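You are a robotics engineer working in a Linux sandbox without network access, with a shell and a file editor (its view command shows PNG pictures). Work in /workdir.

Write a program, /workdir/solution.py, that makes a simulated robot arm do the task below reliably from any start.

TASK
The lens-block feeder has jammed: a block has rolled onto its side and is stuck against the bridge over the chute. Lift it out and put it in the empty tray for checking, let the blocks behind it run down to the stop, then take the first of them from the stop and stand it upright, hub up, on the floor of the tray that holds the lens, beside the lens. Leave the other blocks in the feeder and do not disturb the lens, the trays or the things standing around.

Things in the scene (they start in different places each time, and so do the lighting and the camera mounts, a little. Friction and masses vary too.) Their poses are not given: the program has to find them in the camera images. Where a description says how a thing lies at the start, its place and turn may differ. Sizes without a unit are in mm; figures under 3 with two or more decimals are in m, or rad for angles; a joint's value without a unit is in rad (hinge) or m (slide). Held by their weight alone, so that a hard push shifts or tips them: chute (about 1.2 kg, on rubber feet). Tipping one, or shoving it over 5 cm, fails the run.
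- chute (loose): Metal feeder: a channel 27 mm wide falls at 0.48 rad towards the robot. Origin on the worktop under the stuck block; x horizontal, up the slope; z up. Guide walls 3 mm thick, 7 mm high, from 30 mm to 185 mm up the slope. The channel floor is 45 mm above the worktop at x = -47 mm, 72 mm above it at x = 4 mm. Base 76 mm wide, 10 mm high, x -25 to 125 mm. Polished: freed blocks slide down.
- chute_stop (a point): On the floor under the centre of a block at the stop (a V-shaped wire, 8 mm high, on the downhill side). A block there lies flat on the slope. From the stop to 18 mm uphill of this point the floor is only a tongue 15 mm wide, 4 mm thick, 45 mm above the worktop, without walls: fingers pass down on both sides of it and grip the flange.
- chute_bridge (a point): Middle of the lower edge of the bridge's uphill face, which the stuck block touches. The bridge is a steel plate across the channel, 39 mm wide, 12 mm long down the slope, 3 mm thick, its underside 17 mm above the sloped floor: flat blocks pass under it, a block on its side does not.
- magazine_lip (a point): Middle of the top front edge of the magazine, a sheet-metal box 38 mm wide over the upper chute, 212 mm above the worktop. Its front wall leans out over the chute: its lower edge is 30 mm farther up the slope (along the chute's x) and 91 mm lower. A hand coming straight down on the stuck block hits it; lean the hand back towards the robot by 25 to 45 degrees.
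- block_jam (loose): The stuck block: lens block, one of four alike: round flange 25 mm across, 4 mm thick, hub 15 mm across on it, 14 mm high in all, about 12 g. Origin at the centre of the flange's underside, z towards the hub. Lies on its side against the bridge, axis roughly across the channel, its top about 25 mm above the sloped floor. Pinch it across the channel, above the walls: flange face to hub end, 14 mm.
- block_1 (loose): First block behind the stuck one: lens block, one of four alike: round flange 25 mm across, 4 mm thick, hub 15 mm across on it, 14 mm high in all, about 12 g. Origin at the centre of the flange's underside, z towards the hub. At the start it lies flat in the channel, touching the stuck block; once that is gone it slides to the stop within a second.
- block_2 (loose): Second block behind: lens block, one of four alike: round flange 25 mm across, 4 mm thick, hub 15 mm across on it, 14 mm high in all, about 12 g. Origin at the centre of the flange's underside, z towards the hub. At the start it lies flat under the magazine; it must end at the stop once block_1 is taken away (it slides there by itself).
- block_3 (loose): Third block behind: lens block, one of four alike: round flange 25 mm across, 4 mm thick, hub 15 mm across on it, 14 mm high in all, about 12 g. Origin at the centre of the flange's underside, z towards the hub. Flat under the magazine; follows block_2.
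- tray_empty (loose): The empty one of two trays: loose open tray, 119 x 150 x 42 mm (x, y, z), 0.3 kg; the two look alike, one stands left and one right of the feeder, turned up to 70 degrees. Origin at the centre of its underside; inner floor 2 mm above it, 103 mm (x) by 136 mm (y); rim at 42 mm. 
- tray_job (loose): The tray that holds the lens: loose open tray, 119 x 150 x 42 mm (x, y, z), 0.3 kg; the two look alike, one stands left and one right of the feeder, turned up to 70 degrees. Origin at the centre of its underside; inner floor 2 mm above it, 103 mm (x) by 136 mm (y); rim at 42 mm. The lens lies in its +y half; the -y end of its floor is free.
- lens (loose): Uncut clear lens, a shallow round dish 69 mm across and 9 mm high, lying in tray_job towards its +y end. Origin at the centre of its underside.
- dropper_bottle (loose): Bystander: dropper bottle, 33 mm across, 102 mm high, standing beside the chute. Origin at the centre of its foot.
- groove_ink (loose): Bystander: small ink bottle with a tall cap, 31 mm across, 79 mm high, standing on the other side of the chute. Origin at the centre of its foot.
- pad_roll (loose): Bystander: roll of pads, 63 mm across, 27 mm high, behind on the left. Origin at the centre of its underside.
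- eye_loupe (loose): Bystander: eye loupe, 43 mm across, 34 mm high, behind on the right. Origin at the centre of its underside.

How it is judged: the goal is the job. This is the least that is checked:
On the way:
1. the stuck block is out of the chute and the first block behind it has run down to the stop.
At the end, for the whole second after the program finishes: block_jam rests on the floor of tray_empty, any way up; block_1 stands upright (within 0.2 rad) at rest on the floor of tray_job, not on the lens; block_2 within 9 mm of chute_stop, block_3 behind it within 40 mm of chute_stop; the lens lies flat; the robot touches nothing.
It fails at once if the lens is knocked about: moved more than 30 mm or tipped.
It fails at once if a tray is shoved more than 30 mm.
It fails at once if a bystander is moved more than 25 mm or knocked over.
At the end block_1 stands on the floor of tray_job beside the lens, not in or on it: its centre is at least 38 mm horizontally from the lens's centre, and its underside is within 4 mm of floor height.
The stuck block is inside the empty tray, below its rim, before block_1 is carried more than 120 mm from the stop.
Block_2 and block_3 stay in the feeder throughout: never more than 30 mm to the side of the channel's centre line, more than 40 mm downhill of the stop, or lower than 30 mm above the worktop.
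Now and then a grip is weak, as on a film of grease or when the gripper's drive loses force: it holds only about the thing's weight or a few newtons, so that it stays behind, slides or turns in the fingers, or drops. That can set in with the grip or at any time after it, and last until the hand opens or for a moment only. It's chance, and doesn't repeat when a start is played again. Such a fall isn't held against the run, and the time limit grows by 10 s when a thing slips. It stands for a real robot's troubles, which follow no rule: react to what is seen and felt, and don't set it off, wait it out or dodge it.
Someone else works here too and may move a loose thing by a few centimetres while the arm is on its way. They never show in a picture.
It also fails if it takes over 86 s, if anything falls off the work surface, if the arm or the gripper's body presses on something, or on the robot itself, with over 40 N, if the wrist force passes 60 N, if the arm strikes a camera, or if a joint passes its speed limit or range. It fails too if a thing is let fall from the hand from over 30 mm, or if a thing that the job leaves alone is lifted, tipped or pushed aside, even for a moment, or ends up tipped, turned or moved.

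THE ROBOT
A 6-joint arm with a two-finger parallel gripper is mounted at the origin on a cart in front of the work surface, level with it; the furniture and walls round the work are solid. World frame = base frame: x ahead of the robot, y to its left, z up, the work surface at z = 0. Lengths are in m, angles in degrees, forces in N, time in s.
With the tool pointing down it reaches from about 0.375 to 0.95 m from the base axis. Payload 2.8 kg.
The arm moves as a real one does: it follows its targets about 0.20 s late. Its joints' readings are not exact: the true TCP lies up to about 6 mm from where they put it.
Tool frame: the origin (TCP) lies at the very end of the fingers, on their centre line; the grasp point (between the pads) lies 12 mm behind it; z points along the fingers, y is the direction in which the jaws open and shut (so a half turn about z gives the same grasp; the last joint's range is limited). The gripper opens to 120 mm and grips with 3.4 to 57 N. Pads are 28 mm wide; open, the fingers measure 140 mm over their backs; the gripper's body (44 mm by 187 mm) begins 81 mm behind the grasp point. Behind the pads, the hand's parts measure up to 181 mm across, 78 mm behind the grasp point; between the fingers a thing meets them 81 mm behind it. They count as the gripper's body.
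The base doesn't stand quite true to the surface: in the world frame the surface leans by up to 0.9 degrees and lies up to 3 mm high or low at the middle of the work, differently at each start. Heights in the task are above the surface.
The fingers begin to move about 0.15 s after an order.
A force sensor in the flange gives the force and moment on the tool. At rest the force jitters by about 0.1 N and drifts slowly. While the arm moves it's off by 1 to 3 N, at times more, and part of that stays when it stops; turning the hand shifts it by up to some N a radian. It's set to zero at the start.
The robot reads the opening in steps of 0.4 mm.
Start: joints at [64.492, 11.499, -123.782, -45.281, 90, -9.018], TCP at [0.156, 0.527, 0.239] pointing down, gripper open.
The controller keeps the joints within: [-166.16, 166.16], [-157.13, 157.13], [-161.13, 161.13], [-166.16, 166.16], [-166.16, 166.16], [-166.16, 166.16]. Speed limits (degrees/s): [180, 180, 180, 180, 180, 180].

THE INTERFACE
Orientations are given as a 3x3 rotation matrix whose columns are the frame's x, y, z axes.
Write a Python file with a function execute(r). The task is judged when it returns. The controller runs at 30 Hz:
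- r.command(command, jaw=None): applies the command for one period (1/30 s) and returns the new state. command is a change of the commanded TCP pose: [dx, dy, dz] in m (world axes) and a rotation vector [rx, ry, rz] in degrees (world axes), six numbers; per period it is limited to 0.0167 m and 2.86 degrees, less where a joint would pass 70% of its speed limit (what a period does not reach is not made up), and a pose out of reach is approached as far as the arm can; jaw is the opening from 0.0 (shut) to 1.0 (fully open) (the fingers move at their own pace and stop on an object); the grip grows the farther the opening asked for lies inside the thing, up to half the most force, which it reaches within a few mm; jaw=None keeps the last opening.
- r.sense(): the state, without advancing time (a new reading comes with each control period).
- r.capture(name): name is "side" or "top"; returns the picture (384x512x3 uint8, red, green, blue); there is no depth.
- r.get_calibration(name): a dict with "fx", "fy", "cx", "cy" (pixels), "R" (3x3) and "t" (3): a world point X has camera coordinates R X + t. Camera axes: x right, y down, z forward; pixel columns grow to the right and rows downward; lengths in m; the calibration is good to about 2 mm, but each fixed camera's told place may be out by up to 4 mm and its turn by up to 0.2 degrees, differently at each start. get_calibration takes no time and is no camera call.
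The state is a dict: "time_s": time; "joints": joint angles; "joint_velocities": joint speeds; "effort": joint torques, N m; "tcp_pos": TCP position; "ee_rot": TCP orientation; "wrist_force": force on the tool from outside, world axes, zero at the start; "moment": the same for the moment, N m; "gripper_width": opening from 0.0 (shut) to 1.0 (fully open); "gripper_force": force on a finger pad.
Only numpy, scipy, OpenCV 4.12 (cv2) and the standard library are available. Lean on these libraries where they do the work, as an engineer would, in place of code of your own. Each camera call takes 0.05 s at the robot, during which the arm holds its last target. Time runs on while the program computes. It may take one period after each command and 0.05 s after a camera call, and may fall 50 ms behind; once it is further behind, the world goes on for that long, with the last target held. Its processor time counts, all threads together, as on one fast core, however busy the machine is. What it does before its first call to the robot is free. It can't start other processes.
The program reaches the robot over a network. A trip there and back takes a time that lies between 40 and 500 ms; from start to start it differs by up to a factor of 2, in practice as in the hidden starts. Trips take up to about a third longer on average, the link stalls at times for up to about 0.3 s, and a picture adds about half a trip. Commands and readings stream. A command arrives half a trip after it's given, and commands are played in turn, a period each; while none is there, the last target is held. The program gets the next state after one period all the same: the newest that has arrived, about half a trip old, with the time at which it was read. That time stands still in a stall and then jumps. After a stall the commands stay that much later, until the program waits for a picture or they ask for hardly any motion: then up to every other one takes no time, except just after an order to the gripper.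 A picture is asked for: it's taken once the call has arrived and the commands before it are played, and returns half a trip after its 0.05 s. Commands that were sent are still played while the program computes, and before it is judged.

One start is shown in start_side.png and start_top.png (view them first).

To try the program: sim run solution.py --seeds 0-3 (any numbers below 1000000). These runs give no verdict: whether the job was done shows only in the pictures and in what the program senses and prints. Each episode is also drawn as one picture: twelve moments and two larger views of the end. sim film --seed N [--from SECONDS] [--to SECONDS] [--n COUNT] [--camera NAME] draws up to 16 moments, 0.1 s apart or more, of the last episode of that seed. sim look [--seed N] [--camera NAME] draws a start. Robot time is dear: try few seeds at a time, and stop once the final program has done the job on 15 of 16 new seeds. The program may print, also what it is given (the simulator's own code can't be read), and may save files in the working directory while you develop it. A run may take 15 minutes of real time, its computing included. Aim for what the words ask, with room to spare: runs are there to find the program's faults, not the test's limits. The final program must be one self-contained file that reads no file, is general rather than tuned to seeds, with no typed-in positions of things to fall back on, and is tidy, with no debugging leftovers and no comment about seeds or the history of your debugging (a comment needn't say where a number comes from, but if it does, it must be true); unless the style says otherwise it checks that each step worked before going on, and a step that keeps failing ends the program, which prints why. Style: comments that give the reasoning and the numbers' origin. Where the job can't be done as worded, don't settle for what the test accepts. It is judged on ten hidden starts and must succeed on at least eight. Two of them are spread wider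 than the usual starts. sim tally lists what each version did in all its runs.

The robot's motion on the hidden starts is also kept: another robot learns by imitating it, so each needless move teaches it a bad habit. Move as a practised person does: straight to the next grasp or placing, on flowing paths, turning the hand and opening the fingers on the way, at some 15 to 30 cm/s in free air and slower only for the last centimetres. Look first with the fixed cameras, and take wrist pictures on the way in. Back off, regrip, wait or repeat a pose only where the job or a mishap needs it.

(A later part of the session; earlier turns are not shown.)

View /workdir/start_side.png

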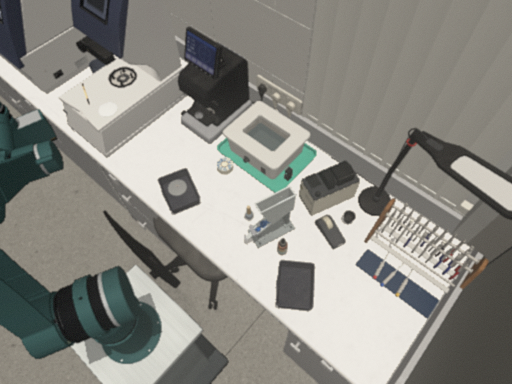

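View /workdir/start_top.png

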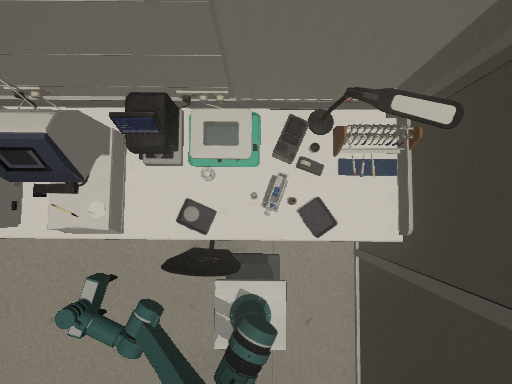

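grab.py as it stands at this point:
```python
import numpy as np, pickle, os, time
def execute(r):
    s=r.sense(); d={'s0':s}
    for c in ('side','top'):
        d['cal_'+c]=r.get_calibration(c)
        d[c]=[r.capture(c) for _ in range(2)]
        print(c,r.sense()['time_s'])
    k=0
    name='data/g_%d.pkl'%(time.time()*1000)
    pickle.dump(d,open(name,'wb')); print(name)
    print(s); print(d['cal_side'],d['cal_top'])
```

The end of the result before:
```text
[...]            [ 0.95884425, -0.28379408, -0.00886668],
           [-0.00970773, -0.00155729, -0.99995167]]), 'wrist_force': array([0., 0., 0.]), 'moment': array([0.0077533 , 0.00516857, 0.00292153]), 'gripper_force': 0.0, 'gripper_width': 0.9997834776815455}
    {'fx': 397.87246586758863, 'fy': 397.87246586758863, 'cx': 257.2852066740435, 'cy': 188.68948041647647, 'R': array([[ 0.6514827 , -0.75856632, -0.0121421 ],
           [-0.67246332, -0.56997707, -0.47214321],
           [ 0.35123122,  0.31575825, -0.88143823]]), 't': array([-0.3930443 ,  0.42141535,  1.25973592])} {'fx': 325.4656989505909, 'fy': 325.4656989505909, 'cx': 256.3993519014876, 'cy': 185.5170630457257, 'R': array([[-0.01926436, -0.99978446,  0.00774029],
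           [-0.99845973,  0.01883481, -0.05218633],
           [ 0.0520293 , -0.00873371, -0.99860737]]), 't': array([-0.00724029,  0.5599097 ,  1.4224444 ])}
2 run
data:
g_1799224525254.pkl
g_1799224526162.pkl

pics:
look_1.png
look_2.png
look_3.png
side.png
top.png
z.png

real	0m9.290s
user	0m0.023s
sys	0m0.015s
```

```bash
cd /workdir; cat > grab.py <<'E'
import numpy as np, pickle, os, time
def execute(r):
    s=r.sense(); d={'s0':s}
    for c in ('side','top'):
        d['cal_'+c]=r.get_calibration(c)
        d[c]=[r.capture(c)]
    name='data/g_%d.pkl'%(time.time()*1000+np.random.default_rng().integers(1e9)*1000)
    pickle.dump(d,open(name,'wb')); print(name,r.sense()['time_s'])
E
mv data/g_1799224526162.pkl data/s0.pkl; mv data/g_1799224525254.pkl data/s1.pkl
sim run grab.py --seeds 2-19 > o.txt; python3 - <<'E'
import re,os
t=open('o.txt').read()
for s,n,tt in re.findall(r'seed (\d+):.*?(data/g_\d+.pkl) (\S+)',t,re.S): os.rename(n,f'data/s{s}.pkl'); print(s,tt)
import pickle,numpy as np,cv2
d=pickle.load(open('data/s0.pkl','rb'))
for c in ('side','top'):
    a,b=[x.astype(float) for x in d[c]]; print(c,(a-b).std(), (a-cv2.imread(f'looks/{c}_0.png')[...,::-1]).std())
    K=d['cal_'+c]; print(-K['R'].T@K['t'])
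E
```

```text
2 0.3583
3 0.3833
4 0.3917
5 0.35
6 0.425
7 0.3167
8 0.3167
9 0.4583
10 0.4167
11 0.4
12 0.3167
13 0.3083
14 0.3917
15 0.3417
16 0.3
17 0.4167
18 0.4667
19 0.3167
side 2.1493176475604145 2.124210555754173
[ 0.0636211  -0.47264968  1.27439648]
top 2.475162032536268 2.439629271877715
[ 0.46502686 -0.00724838  1.45437772]
```

```bash
cd /workdir; cat > util.py <<'E'
import pickle,numpy as np,cv2
def load(s): return pickle.load(open(f'data/s{s}.pkl','rb'))
def proj(K,X):
    c=np.asarray(X)@K['R'].T+K['t']; return np.stack([K['fx']*c[...,0]/c[...,2]+K['cx'],K['fy']*c[...,1]/c[...,2]+K['cy']],-1)
def back(K,uv,z):
    C=-K['R'].T@K['t']; d=K['R'].T@np.array([(uv[0]-K['cx'])/K['fx'],(uv[1]-K['cy'])/K['fy'],1]); return C+d*(z-C[2])/d[2]
E
python3 - <<'E'
from util import *
T={'side':[],'top':[]}
for s in range(12):
    d=load(s); im=d['top'][0].astype(float)
    b=im[...,2]-im[...,0]; b[:150]=0;b[240:]=0;b[:,:200]=0;b[:,310:]=0
    b[im[...,2]-im[...,1]<15]=0
    v,u=np.nonzero(b>35); X=back(d['cal_top'],(u.mean(),v.mean()),0.1); print(s,X)
    for c in T:
        p=proj(d['cal_'+c],X).astype(int)
        T[c].append(cv2.resize(d[c][0][p[1]-32:p[1]+32,p[0]-32:p[0]+32,::-1],None,fx=8,fy=8,interpolation=cv2.INTER_NEAREST))
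for c in T: cv2.imwrite(f'pics/{c}.png',cv2.vconcat([cv2.hconcat(T[c][i*4:i*4+4]) for i in range(3)]))
E
```

View /workdir/pics/side.png

View /workdir/pics/top.png

```text
0 [0.55254996 0.13042831 0.1       ]
1 [ 0.51319688 -0.05136781  0.1       ]
2 [0.5304899  0.05641193 0.1       ]
3 [ 0.52464011 -0.00180117  0.1       ]
4 [ 0.53045495 -0.03187397  0.1       ]
5 [ 5.46036400e-01 -6.37585133e-05  1.00000000e-01]
6 [ 0.54365578 -0.02605852  0.1       ]
7 [0.57098345 0.01371199 0.1       ]
8 [0.56523761 0.04595061 0.1       ]
9 [0.58167246 0.00598869 0.1       ]
10 [ 0.55478162 -0.01550121  0.1       ]
11 [0.54329702 0.08332099 0.1       ]
```

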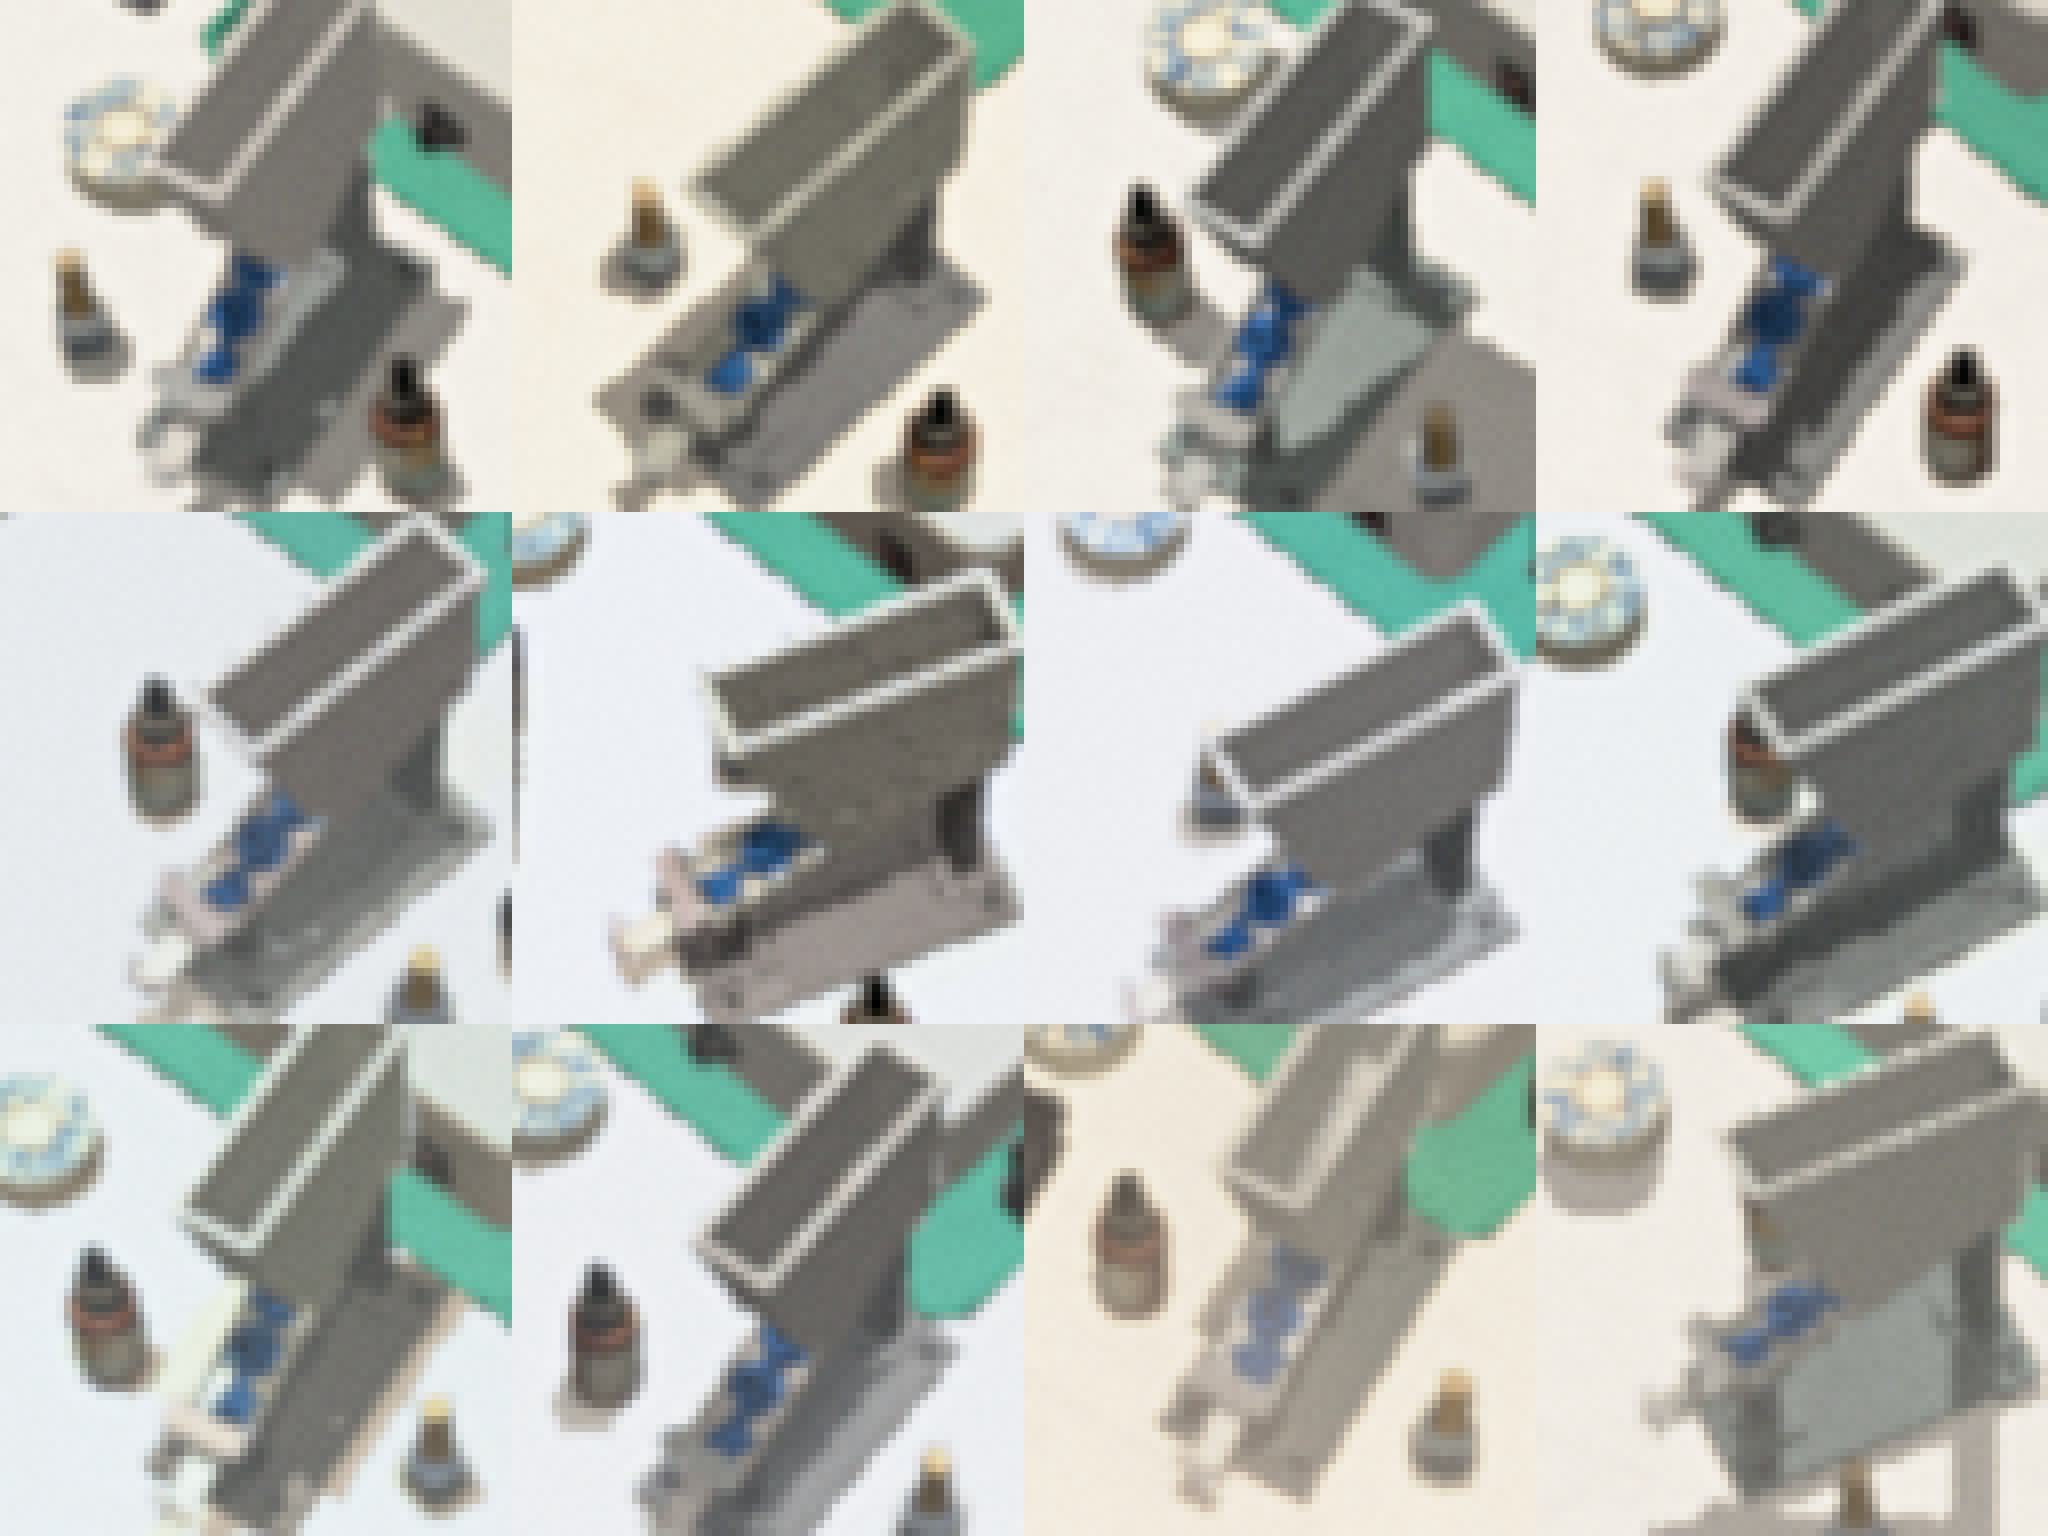

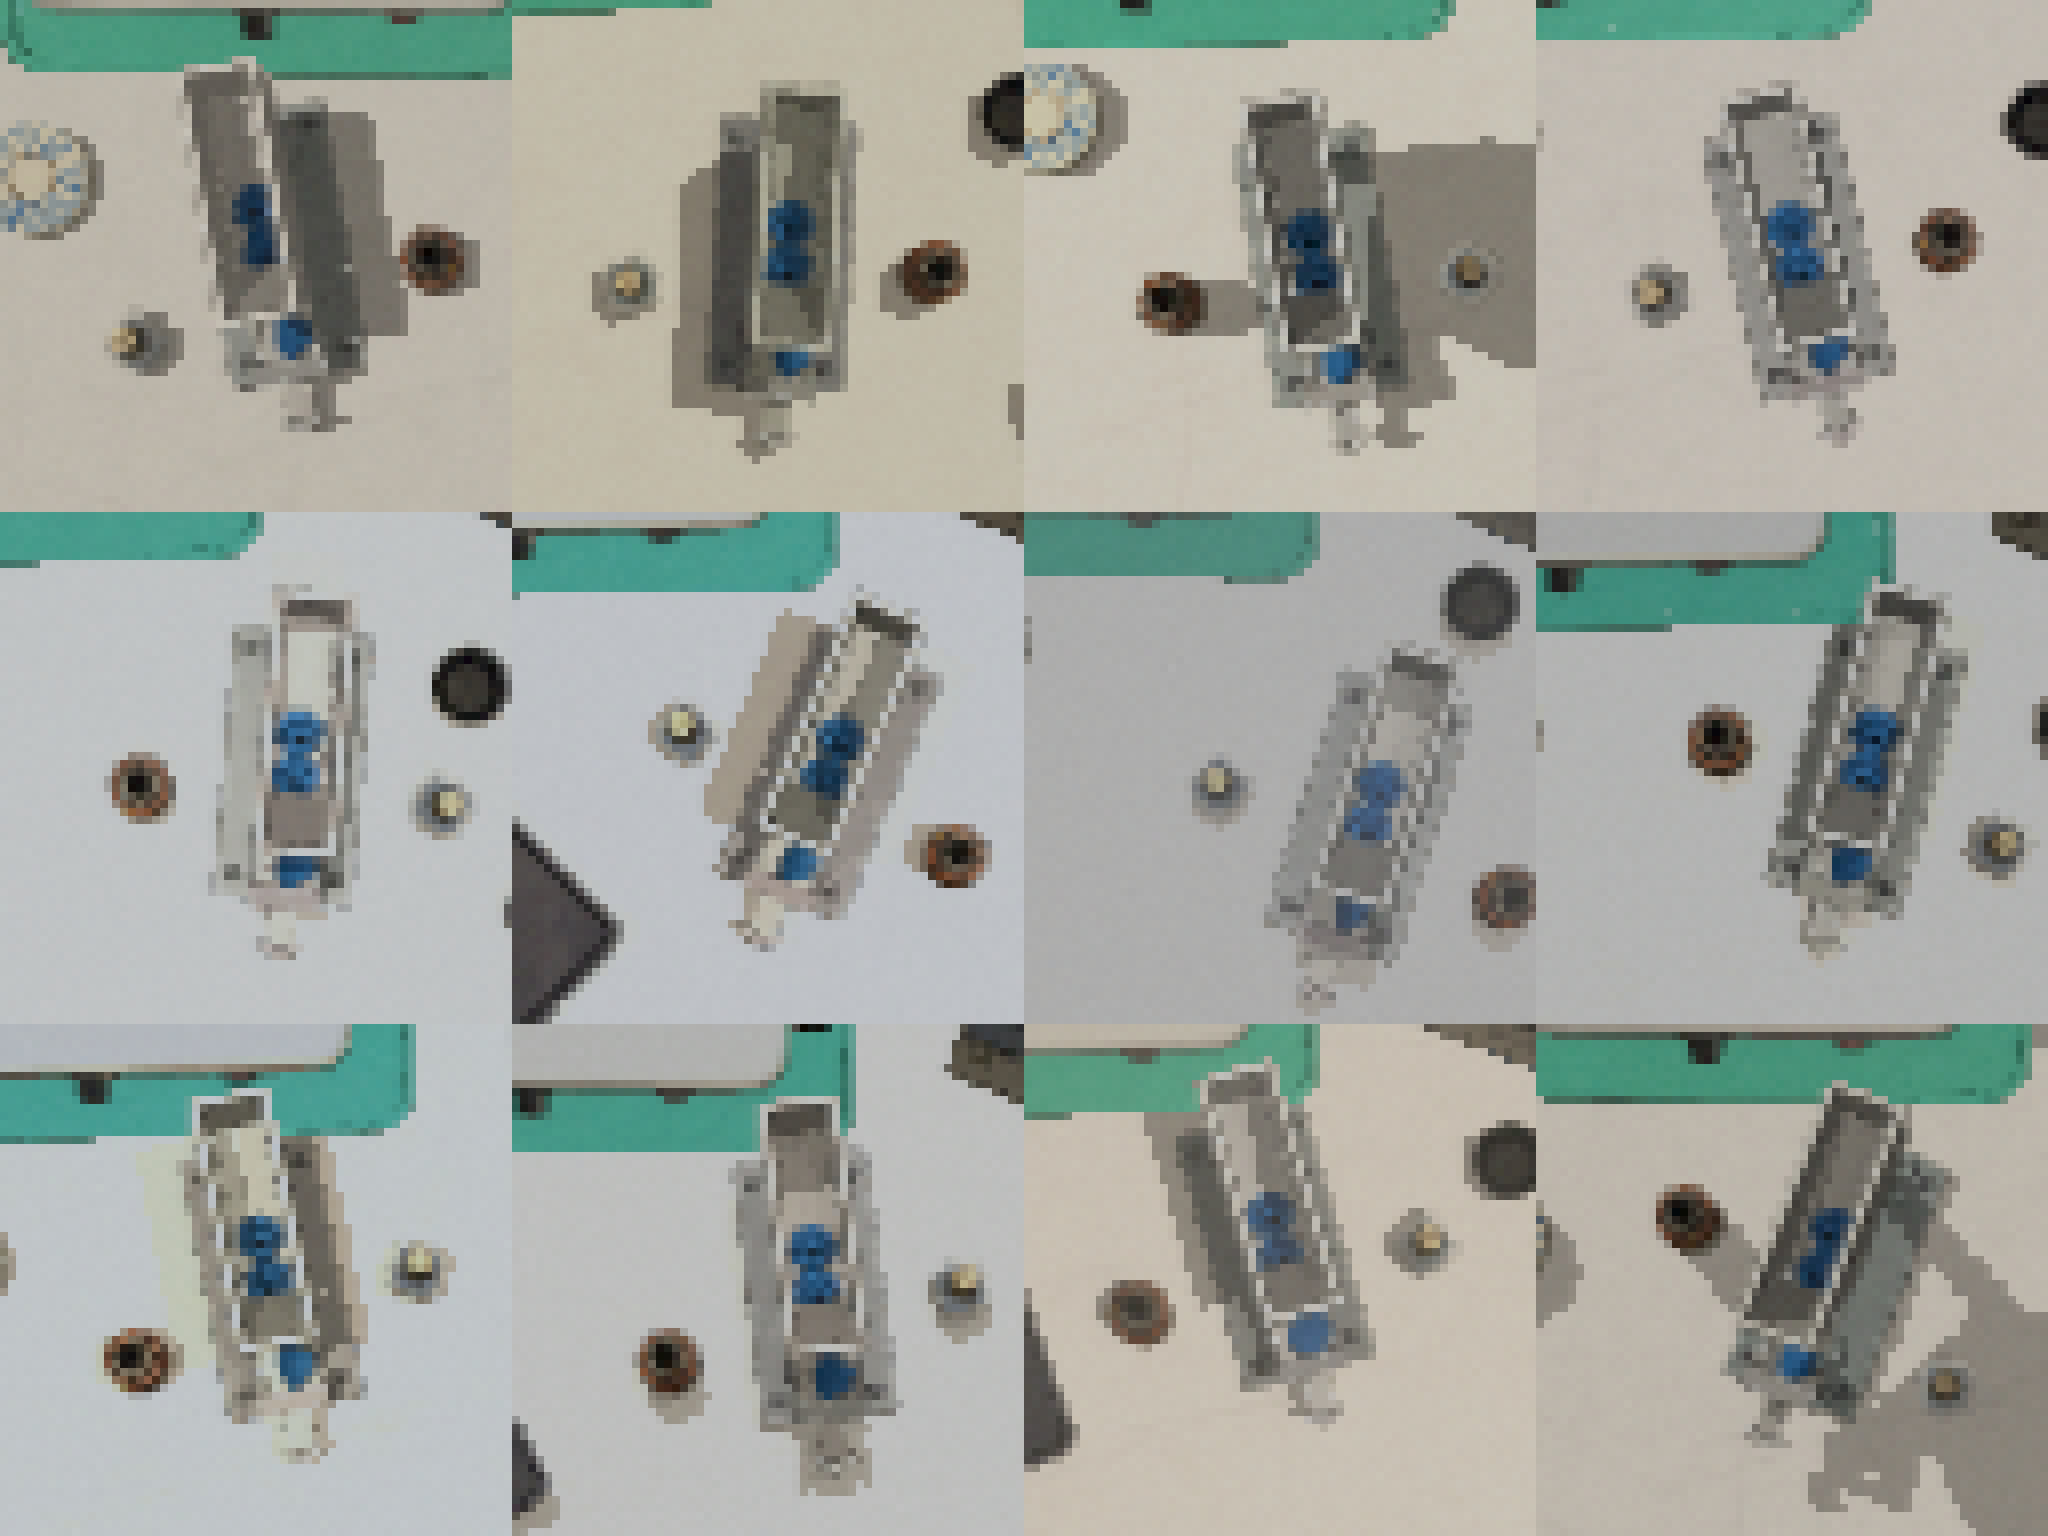

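```bash
cd /workdir; cat > ex1.py <<'E'
import numpy as np, pickle, cv2
from scipy.spatial.transform import Rotation as Ro
def back(K,uv,z):
    C=-K['R'].T@K['t']; d=K['R'].T@np.array([(uv[0]-K['cx'])/K['fx'],(uv[1]-K['cy'])/K['fy'],1]); return C+d*(z-C[2])/d[2]
def ori(yaw,lean): return (Ro.from_euler('z',yaw,degrees=True)*Ro.from_euler('y',-lean,degrees=True)).as_matrix()@np.diag([1.,-1,-1])
def execute(r):
    log=[];pics=[]
    s=r.sense(); P=[np.array([0.156,0.527,0.239]),s['ee_rot'].copy()]
    print(s['tcp_pos'])
    def step(d,jaw=None):
        s=r.command(d,jaw); log.append((P[0].copy(),P[1].copy(),jaw,s)); return s
    def wait(n,jaw=None):
        for i in range(n): s=step(np.zeros(6),jaw)
        print(np.round(P[0],4),np.round(s['tcp_pos'],4),np.round(s['joints'],1),np.round(s['wrist_force'],1),np.degrees(Ro.from_matrix(s['ee_rot']@P[1].T).as_rotvec()).round(2),s['gripper_width'])
    def move(p,R,T,jaw=None):
        n=int(T*30); dp=np.array(p)-P[0]; rv=Ro.from_matrix(R@P[1].T).as_rotvec()
        u=np.linspace(0,1,n+1); u=10*u**3-15*u**4+6*u**5
        for k in np.diff(u):
            P[0]=P[0]+dp*k; P[1]=Ro.from_rotvec(rv*k).as_matrix()@P[1]
            step(np.r_[dp*k,np.degrees(rv*k)],jaw)
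    def snap():
        pics.append(({c:r.capture(c) for c in ('side','top')},r.sense()))
    wait(20); snap()
    move([0.45,0.0,0.17],ori(0,30),3.5,0.3); wait(25); snap()
    move([0.45,0.0,0.125],ori(12,43),1.2,0.3); wait(25); snap()
    move([0.42,0.0,0.10],ori(12,27.5),1.2,0.3); wait(25,0.0); snap()
    move([0.44,-0.25,0.12],ori(-40,0),2,0.3); wait(25); snap()
    move([0.42,-0.12,0.13],ori(70,10),2.5,0.3); wait(15); snap()
    pickle.dump(dict(log=log,pics=pics,cal={c:r.get_calibration(c) for c in ('side','top')}),open('data/ex1.pkl','wb'))
E
python3 - <<'E'
from util import *
d=load(3)
# chair back / table edge rough triangulation
def tri(a,b):
    A=[];B=[]
    for c,uv in (('side',a),('top',b)):
        K=d['cal_'+c];C=-K['R'].T@K['t'];v=back(K,uv,0)-C;v/=np.linalg.norm(v);M=np.eye(3)-np.outer(v,v);A.append(M);B.append(M@C)
    return np.linalg.lstsq(np.vstack(A),np.hstack(B),rcond=None)[0]
print(tri((104,215),(167,267)),tri((180,288),(246,268)), back(d['cal_top'],(256,241),0))
E
sim run ex1.py --seeds 3
```

```text
[ 0.18953024  0.43117265 -0.11482068] [ 0.19140396  0.03829791 -0.178286  ] [ 0.32498325 -0.00345879  0.        ]
seed 3: ran (18.92 s)
  peaks (forces smoothed over 0.04 s; joint_speed as a share of its limit): {'wrist_N': 4.81, 'joint_speed': 0.43}
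  printed:
    [0.15399393 0.52283203 0.23177179]
    [0.156 0.527 0.239] [0.1541 0.5231 0.2321] [  64.5   11.8 -124.1  -45.    90.    -9. ] [-0.1 -0.7  0.6] [ 0.05 -0.02  0.  ] 0.9997834776815455
    [0.45 0.   0.17] [0.472  0.0162 0.1756] [ -11.4   43.7 -155.6 -138.9   95.4   -9.9] [-0.3 -0.6  0.1] [-0.23 -0.02 -0.13] 0.2990006662225183
    [0.45  0.    0.125] [0.4881 0.0137 0.1372] [ -18.5   68.7 -149.6 -166.1  109.9  -23.6] [-4.8 -2.8  1.2] [-0.16  0.9   0.02] 0.2990006662225183
    [0.42 0.   0.1 ] [0.4581 0.0138 0.1121] [ -15.6   56.3 -154.5 -144.7  102.   -25. ] [ 0.  -1.1  0.1] [-0.13  0.9   0.04] 0.003114590273151232
    [ 0.44 -0.25  0.12] [ 0.4781 -0.2362  0.1324] [ -35.7   24.7 -130.5  -64.4   90.1    4.3] [-0.1 -0.8 -0.7] [0.62 0.63 0.01] 0.2990006662225183
    [ 0.42 -0.12  0.13] [ 0.4583 -0.1067  0.1422] [ -28.3   17.9 -141.3  -67.8   99.   -98.4] [ 0.8 -0.2  0.4] [-0.88  0.35 -0.04] 0.2990006662225183
seed 3 drawn, picture: /workdir/pics/film_21_3.png
1 run
```

View /workdir/pics/film_21_3.png

```bash
cd /workdir; python3 - <<'E'
from util import *
np.set_printoptions(precision=4,suppress=True,linewidth=200)
d=pickle.load(open('data/ex1.pkl','rb'))
rows=[]
for c in ('side','top'):
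    row=[]
    for im,s in d['pics'][1:5]:
        p=proj(d['cal'][c],s['tcp_pos']).astype(int)
        I=cv2.resize(im[c][p[1]-42:p[1]+43,p[0]-42:p[0]+43,::-1],None,fx=6,fy=6,interpolation=cv2.INTER_CUBIC)
        for sg in (-1,1):
            q=(proj(d['cal'][c],s['tcp_pos']+sg*s['ee_rot'][:,1]*s['gripper_width']*.06)-p+42+.5)*6
            cv2.circle(I,tuple(q.astype(int)),2,(0,0,255),-1)
        row.append(I)
    rows.append(cv2.hconcat(row))
cv2.imwrite('pics/z.png',cv2.vconcat(rows))
for i,(p,R,j,s) in enumerate(d['log']):
    if i%4==0 and i<290: print(i,round(s['time_s'],2),p,s['tcp_pos']-p,s['joints'].round(1),s['wrist_force'].round(1),round(s['gripper_width']*120,1),round(s['gripper_force'],1))
E
```

View /workdir/pics/z.png

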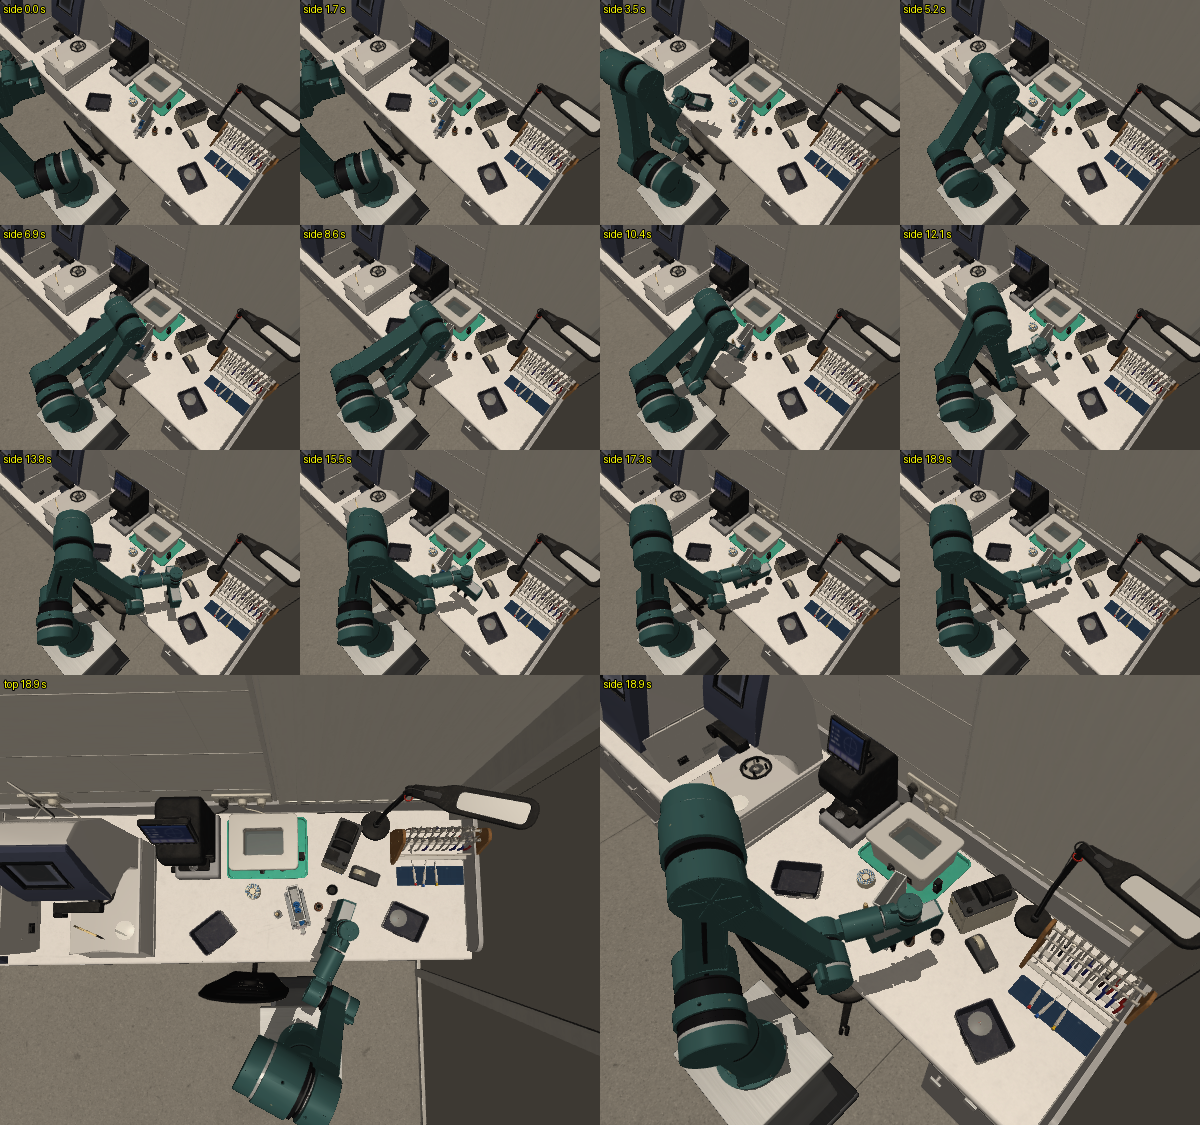

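```text
0 0.0 [0.156 0.527 0.239] [-0.002  -0.0042 -0.0072] [  64.5   11.8 -124.2  -45.    90.    -9. ] [0. 0. 0.] 120.0 0.0
4 0.11 [0.156 0.527 0.239] [-0.0017 -0.0036 -0.0065] [  64.5   11.8 -124.1  -45.    90.    -9. ] [-0.1 -0.1  0.4] 120.0 0.0
8 0.24 [0.156 0.527 0.239] [-0.0018 -0.0038 -0.0067] [  64.5   11.8 -124.1  -45.    90.    -9. ] [-0.8  0.8  0.2] 120.0 0.0
12 0.38 [0.156 0.527 0.239] [-0.0019 -0.0041 -0.0071] [  64.5   11.8 -124.2  -45.    90.    -9. ] [-0.  -0.2 -0.4] 120.0 0.0
16 0.51 [0.156 0.527 0.239] [-0.002  -0.0041 -0.0072] [  64.5   11.8 -124.2  -45.    90.    -9. ] [-0.1 -1.1 -0. ] 120.0 0.0
20 1.1 [0.156 0.527 0.239] [-0.0019 -0.004  -0.0069] [  64.5   11.8 -124.1  -45.    90.    -9. ] [ 0.2 -0.5 -0.4] 120.0 0.0
24 1.23 [0.1563 0.5265 0.2389] [-0.0022 -0.0034 -0.0069] [  64.5   11.8 -124.1  -45.    90.    -9. ] [ 0.  -0.6 -0.8] 120.0 0.0
28 1.37 [0.1576 0.5241 0.2386] [-0.0035 -0.001  -0.0065] [  64.5   11.8 -124.1  -45.    90.    -9. ] [-0.2 -0.7 -0.3] 116.6 0.0
32 1.5 [0.1606 0.5188 0.2379] [-0.0065  0.0043 -0.0059] [  64.5   11.8 -124.1  -45.    90.    -9. ] [-0.2 -0.8 -0.7] 84.5 0.0
36 1.63 [0.1656 0.5097 0.2367] [-0.0103  0.0147 -0.002 ] [  64.4   11.6 -124.2  -45.4   90.    -9. ] [-0.7  0.1 -0.3] 47.1 0.0
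40 1.77 [0.173  0.4965 0.235 ] [-0.0142  0.024   0.0013] [  64.    11.1 -125.   -46.3   89.9   -8.7] [ 0.2 -0.2  0.3] 36.6 0.0
44 1.9 [0.1829 0.4789 0.2327] [-0.0189  0.0334  0.0033] [  63.2   10.4 -126.4  -47.6   89.6   -8.3] [-0.5 -0.1 -0.7] 35.9 0.0
48 2.03 [0.1951 0.4569 0.2298] [-0.0239  0.0433  0.005 ] [  62.1    9.4 -128.5  -49.4   89.2   -7.8] [-0.9  0.6 -0.2] 35.9 0.0
52 2.17 [0.2097 0.4308 0.2264] [-0.0291  0.0532  0.0065] [  60.5    8.3 -131.2  -52.    88.8   -7.1] [-1.3  0.5 -0.1] 35.9 0.0
56 2.3 [0.2262 0.4011 0.2225] [-0.034   0.0626  0.0079] [  58.4    7.  -134.5  -55.2   88.3   -6.4] [ 0.6  0.  -0.3] 35.9 0.0
60 2.43 [0.2445 0.3683 0.2182] [-0.0383  0.0709  0.0092] [  55.8    5.7 -138.3  -59.1   87.7   -5.8] [ 0.1 -0.2  1.2] 35.9 0.0
64 2.57 [0.2642 0.3331 0.2136] [-0.0417  0.0779  0.0103] [  52.5    4.6 -142.4  -63.9   87.1   -5.3] [-1.3 -0.2 -0.1] 35.9 0.0
68 2.7 [0.2847 0.2963 0.2088] [-0.0441  0.0834  0.0111] [  48.4    4.  -146.8  -69.6   86.6   -5.1] [ 0.4  0.4 -1.6] 35.9 0.0
72 2.83 [0.3056 0.2588 0.2039] [-0.0452  0.0872  0.0135] [  43.6    4.  -151.1  -76.4   86.3   -5.1] [ 0.  -0.2  0.9] 35.9 0.0
76 2.97 [0.3265 0.2214 0.199 ] [-0.0448  0.0892  0.0154] [  38.1    5.4 -155.3  -84.6   86.2   -5.7] [ 0.2 -1.  -1.1] 35.9 0.0
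80 3.1 [0.3469 0.1849 0.1942] [-0.0431  0.0879  0.015 ] [  31.9    8.9 -158.8  -93.8   86.3   -6.8] [-2.2 -1.4 -0.1] 35.9 0.0
84 3.23 [0.3662 0.1502 0.1897] [-0.0359  0.0903  0.0172] [  25.8   13.  -160.3 -101.6   86.9   -7.7] [-0.3 -1.   0.1] 35.9 0.0
88 3.37 [0.3841 0.1181 0.1855] [-0.0254  0.0914  0.0196] [  19.7   17.6 -160.7 -108.7   87.6   -8.6] [-0.8 -0.9 -1.2] 35.9 0.0
92 3.5 [0.4002 0.0893 0.1817] [-0.0163  0.0881  0.02  ] [  13.8   22.8 -160.8 -115.8   88.7   -9.3] [-0.1 -1.5 -0.2] 35.9 0.0
96 3.63 [0.4142 0.0642 0.1784] [-0.0102  0.0809  0.0189] [   8.3   28.  -160.8 -122.7   89.8  -10. ] [ 0.9 -1.2 -0.5] 35.9 0.0
100 3.77 [0.4258 0.0433 0.1757] [-0.0081  0.0715  0.0161] [   3.3   32.5 -160.8 -128.4   91.   -10.4] [ 0.2 -0.8  0.6] 35.9 0.0
104 3.9 [0.435  0.0268 0.1735] [-0.0032  0.0617  0.0147] [  -0.9   36.1 -160.  -132.5   92.1  -10.6] [ 0.3 -1.2  0.1] 35.9 0.0
108 4.03 [0.4418 0.0146 0.1719] [0.0023 0.0514 0.0135] [  -4.3   38.7 -159.  -135.2   93.1  -10.6] [-0.2 -2.   0.4] 35.9 0.0
112 4.17 [0.4463 0.0066 0.1709] [0.0076 0.0414 0.0122] [  -6.9   40.5 -158.  -136.9   93.8  -10.6] [ 0.5 -0.7  0. ] 35.9 0.0
116 4.3 [0.4488 0.0021 0.1703] [0.0126 0.0328 0.0102] [  -8.8   41.8 -157.1 -137.8   94.5  -10.4] [ 0.5 -1.2  0.6] 35.9 0.0
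120 4.43 [0.4498 0.0003 0.17  ] [0.0166 0.0257 0.0081] [ -10.    42.8 -156.4 -138.4   94.9  -10.1] [-0.3 -1.4  0.5] 35.9 0.0
124 4.57 [0.45 0.   0.17] [0.0195 0.0204 0.0067] [ -10.8   43.3 -156.  -138.7   95.2  -10. ] [-0.2 -0.7  0.2] 35.9 0.0
128 4.7 [0.45 0.   0.17] [0.0211 0.0176 0.006 ] [ -11.2   43.6 -155.7 -138.8   95.3   -9.9] [-0.5 -0.7  0.7] 35.9 0.0
132 4.83 [0.45 0.   0.17] [0.0217 0.0166 0.0058] [ -11.3   43.6 -155.7 -138.9   95.4   -9.9] [-0.5 -0.1  0.4] 35.9 0.0
136 4.97 [0.45 0.   0.17] [0.0219 0.0163 0.0057] [ -11.3   43.7 -155.6 -138.9   95.4   -9.9] [-0.7 -0.5  0.2] 35.9 0.0
140 5.1 [0.45 0.   0.17] [0.022  0.0162 0.0057] [ -11.3   43.7 -155.6 -138.9   95.4   -9.9] [-0.2 -0.7  0.3] 35.9 0.0
144 5.23 [0.45 0.   0.17] [0.022  0.0162 0.0056] [ -11.4   43.7 -155.6 -138.9   95.4   -9.9] [-0.3 -0.4 -0.1] 35.9 0.0
148 5.37 [0.45 0.   0.17] [0.022  0.0162 0.0056] [ -11.4   43.7 -155.6 -138.9   95.4   -9.9] [-0.2 -0.4  0.1] 35.9 0.0
152 5.95 [0.45   0.     0.1698] [0.022  0.0161 0.0058] [ -11.4   43.7 -155.6 -138.9   95.4   -9.9] [ 0.  -0.5  0. ] 35.9 0.0
156 6.08 [0.45   0.     0.1676] [0.022  0.0161 0.008 ] [ -11.4   43.7 -155.6 -138.9   95.4   -9.9] [-0.3 -0.5 -0.3] 35.9 0.0
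160 6.22 [0.45   0.     0.1623] [0.0222 0.0162 0.0134] [ -11.4   43.9 -155.6 -139.3   95.5   -9.9] [-0.5 -0.9  0.7] 35.9 0.0
164 6.35 [0.45   0.     0.1544] [0.0224 0.0163 0.02  ] [ -11.7   45.4 -155.6 -141.2   96.   -10.4] [-0.3 -0.2 -0.2] 35.9 0.0
168 6.48 [0.45   0.     0.1452] [0.0227 0.0163 0.025 ] [ -12.3   48.7 -155.5 -145.5   97.3  -11.8] [-0.1 -1.1  1. ] 35.9 0.0
172 6.62 [0.45   0.     0.1364] [0.0232 0.0161 0.0269] [ -13.4   53.9 -155.1 -151.7   99.3  -13.9] [ 0.5 -0.8  1.7] 35.9 0.0
176 6.75 [0.45   0.     0.1297] [0.0234 0.0159 0.0244] [ -14.8   60.  -154.2 -158.7  102.   -16.5] [ 1.  -0.5  0.9] 35.9 0.0
180 6.88 [0.45  0.    0.126] [0.0249 0.0154 0.0186] [ -16.3   65.  -152.9 -163.7  104.9  -19.1] [-0.3 -0.9 -0.3] 35.9 0.0
184 7.02 [0.45  0.    0.125] [0.0306 0.0145 0.0151] [ -17.4   67.3 -151.3 -165.4  107.3  -21.2] [-0.1 -1.8  0.6] 35.9 0.0
188 7.15 [0.45  0.    0.125] [0.0353 0.0138 0.0133] [ -18.1   68.2 -150.2 -165.9  108.9  -22.7] [ 0.5 -0.9 -0.5] 35.9 0.0
192 7.28 [0.45  0.    0.125] [0.0369 0.0134 0.0124] [ -18.4   68.5 -149.8 -166.1  109.5  -23.3] [-4.8 -2.4  0.9] 35.9 2.1
196 7.42 [0.45  0.    0.125] [0.0377 0.0135 0.0123] [ -18.5   68.6 -149.7 -166.1  109.8  -23.5] [-5.4 -1.9  0.7] 35.9 2.1
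200 7.55 [0.45  0.    0.125] [0.038  0.0136 0.0123] [ -18.5   68.7 -149.6 -166.1  109.9  -23.6] [-5.  -2.4  0.4] 35.9 2.1
204 7.68 [0.45  0.    0.125] [0.038  0.0136 0.0122] [ -18.5   68.7 -149.6 -166.1  109.9  -23.6] [-5.2 -2.3  1.3] 35.9 2.1
208 7.82 [0.45  0.    0.125] [0.0381 0.0137 0.0122] [ -18.5   68.7 -149.6 -166.1  109.9  -23.6] [-4.7 -2.6  1.1] 35.9 2.2
212 8.4 [0.45  0.    0.125] [0.0381 0.0137 0.0122] [ -18.5   68.7 -149.6 -166.1  110.   -23.7] [-4.7 -2.8  1. ] 35.9 2.1
216 8.53 [0.4489 0.     0.1241] [0.0392 0.0137 0.013 ] [ -18.5   68.7 -149.6 -166.1  110.   -23.7] [-4.7 -2.8  0.9] 35.9 2.1
220 8.67 [0.446  0.     0.1216] [0.0421 0.0137 0.0155] [ -18.5   68.7 -149.6 -166.1  110.   -23.7] [-4.8 -2.9  1. ] 35.9 2.1
224 8.8 [0.441  0.     0.1175] [0.0469 0.0138 0.0189] [ -18.5   68.7 -149.6 -166.   110.   -23.8] [-4.8 -1.5  1.6] 35.9 1.9
228 8.93 [0.435  0.     0.1125] [0.051  0.0119 0.0206] [ -18.5   67.8 -150.1 -164.3  109.3  -24. ] [ 0.6 -1.3  0.5] 35.9 0.0
232 9.07 [0.429  0.     0.1075] [0.0527 0.0121 0.0228] [ -18.1   66.1 -151.1 -161.6  108.1  -24.3] [ 0.6 -0.4  0.2] 35.9 0.0
236 9.2 [0.424  0.     0.1034] [0.0525 0.0122 0.0226] [ -17.6   64.  -152.1 -158.   106.7  -24.6] [-0.  -1.3  0.5] 35.9 0.0
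240 9.33 [0.4211 0.     0.1009] [0.0499 0.0123 0.0205] [ -17.    61.6 -153.  -153.9  105.2  -24.8] [-0.3 -1.7  0. ] 35.9 0.0
244 9.47 [0.42 0.   0.1 ] [0.0459 0.0124 0.0175] [ -16.4   59.3 -153.7 -149.9  103.9  -25. ] [-0.  -1.5  0.8] 35.9 0.0
248 9.6 [0.42 0.   0.1 ] [0.0424 0.0125 0.0148] [ -16.1   57.6 -154.1 -147.1  102.9  -25. ] [-0.  -1.2  0.7] 35.9 0.0
252 9.73 [0.42 0.   0.1 ] [0.04   0.0127 0.0131] [ -15.8   56.7 -154.4 -145.5  102.4  -25. ] [ 0.6 -1.6  0.6] 35.9 0.0
256 9.87 [0.42 0.   0.1 ] [0.0388 0.0133 0.0123] [ -15.7   56.4 -154.5 -145.   102.1  -25. ] [ 0.1 -1.   0.1] 28.0 0.0
260 10.0 [0.42 0.   0.1 ] [0.0383 0.0136 0.0121] [ -15.6   56.3 -154.5 -144.8  102.1  -25. ] [ 0.3 -1.2  0.5] 3.0 0.0
264 10.13 [0.42 0.   0.1 ] [0.0382 0.0137 0.0121] [ -15.6   56.3 -154.5 -144.8  102.   -25. ] [ 0.1 -1.1  0.9] 0.4 0.0
268 10.27 [0.42 0.   0.1 ] [0.0381 0.0138 0.0121] [ -15.6   56.3 -154.5 -144.7  102.   -25. ] [ 0.2 -1.3  0.4] 0.4 0.0
272 10.86 [ 0.42 -0.    0.1 ] [0.0381 0.0138 0.0121] [ -15.6   56.3 -154.6 -144.7  102.   -25. ] [ 0.4 -1.2  0.2] 0.4 0.0
276 10.99 [ 0.4201 -0.0013  0.1001] [0.038 0.015 0.012] [ -15.6   56.3 -154.6 -144.7  102.   -25. ] [ 0.2 -1.1  0.2] 0.4 0.0
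280 11.12 [ 0.4205 -0.0067  0.1005] [0.0375 0.0204 0.0116] [ -15.6   56.3 -154.6 -144.7  102.   -25. ] [ 0.4 -0.9  0.3] 3.7 0.0
284 11.26 [ 0.4214 -0.0179  0.1014] [0.0366 0.0314 0.0105] [ -15.6   56.  -154.6 -144.3  101.9  -25. ] [ 0.  -1.1 -0.1] 31.4 0.0
288 11.39 [ 0.4228 -0.0354  0.1028] [0.0352 0.046  0.0093] [ -15.8   55.1 -154.6 -142.9  101.7  -24.5] [-0.2 -1.3  0. ] 35.9 0.0
```

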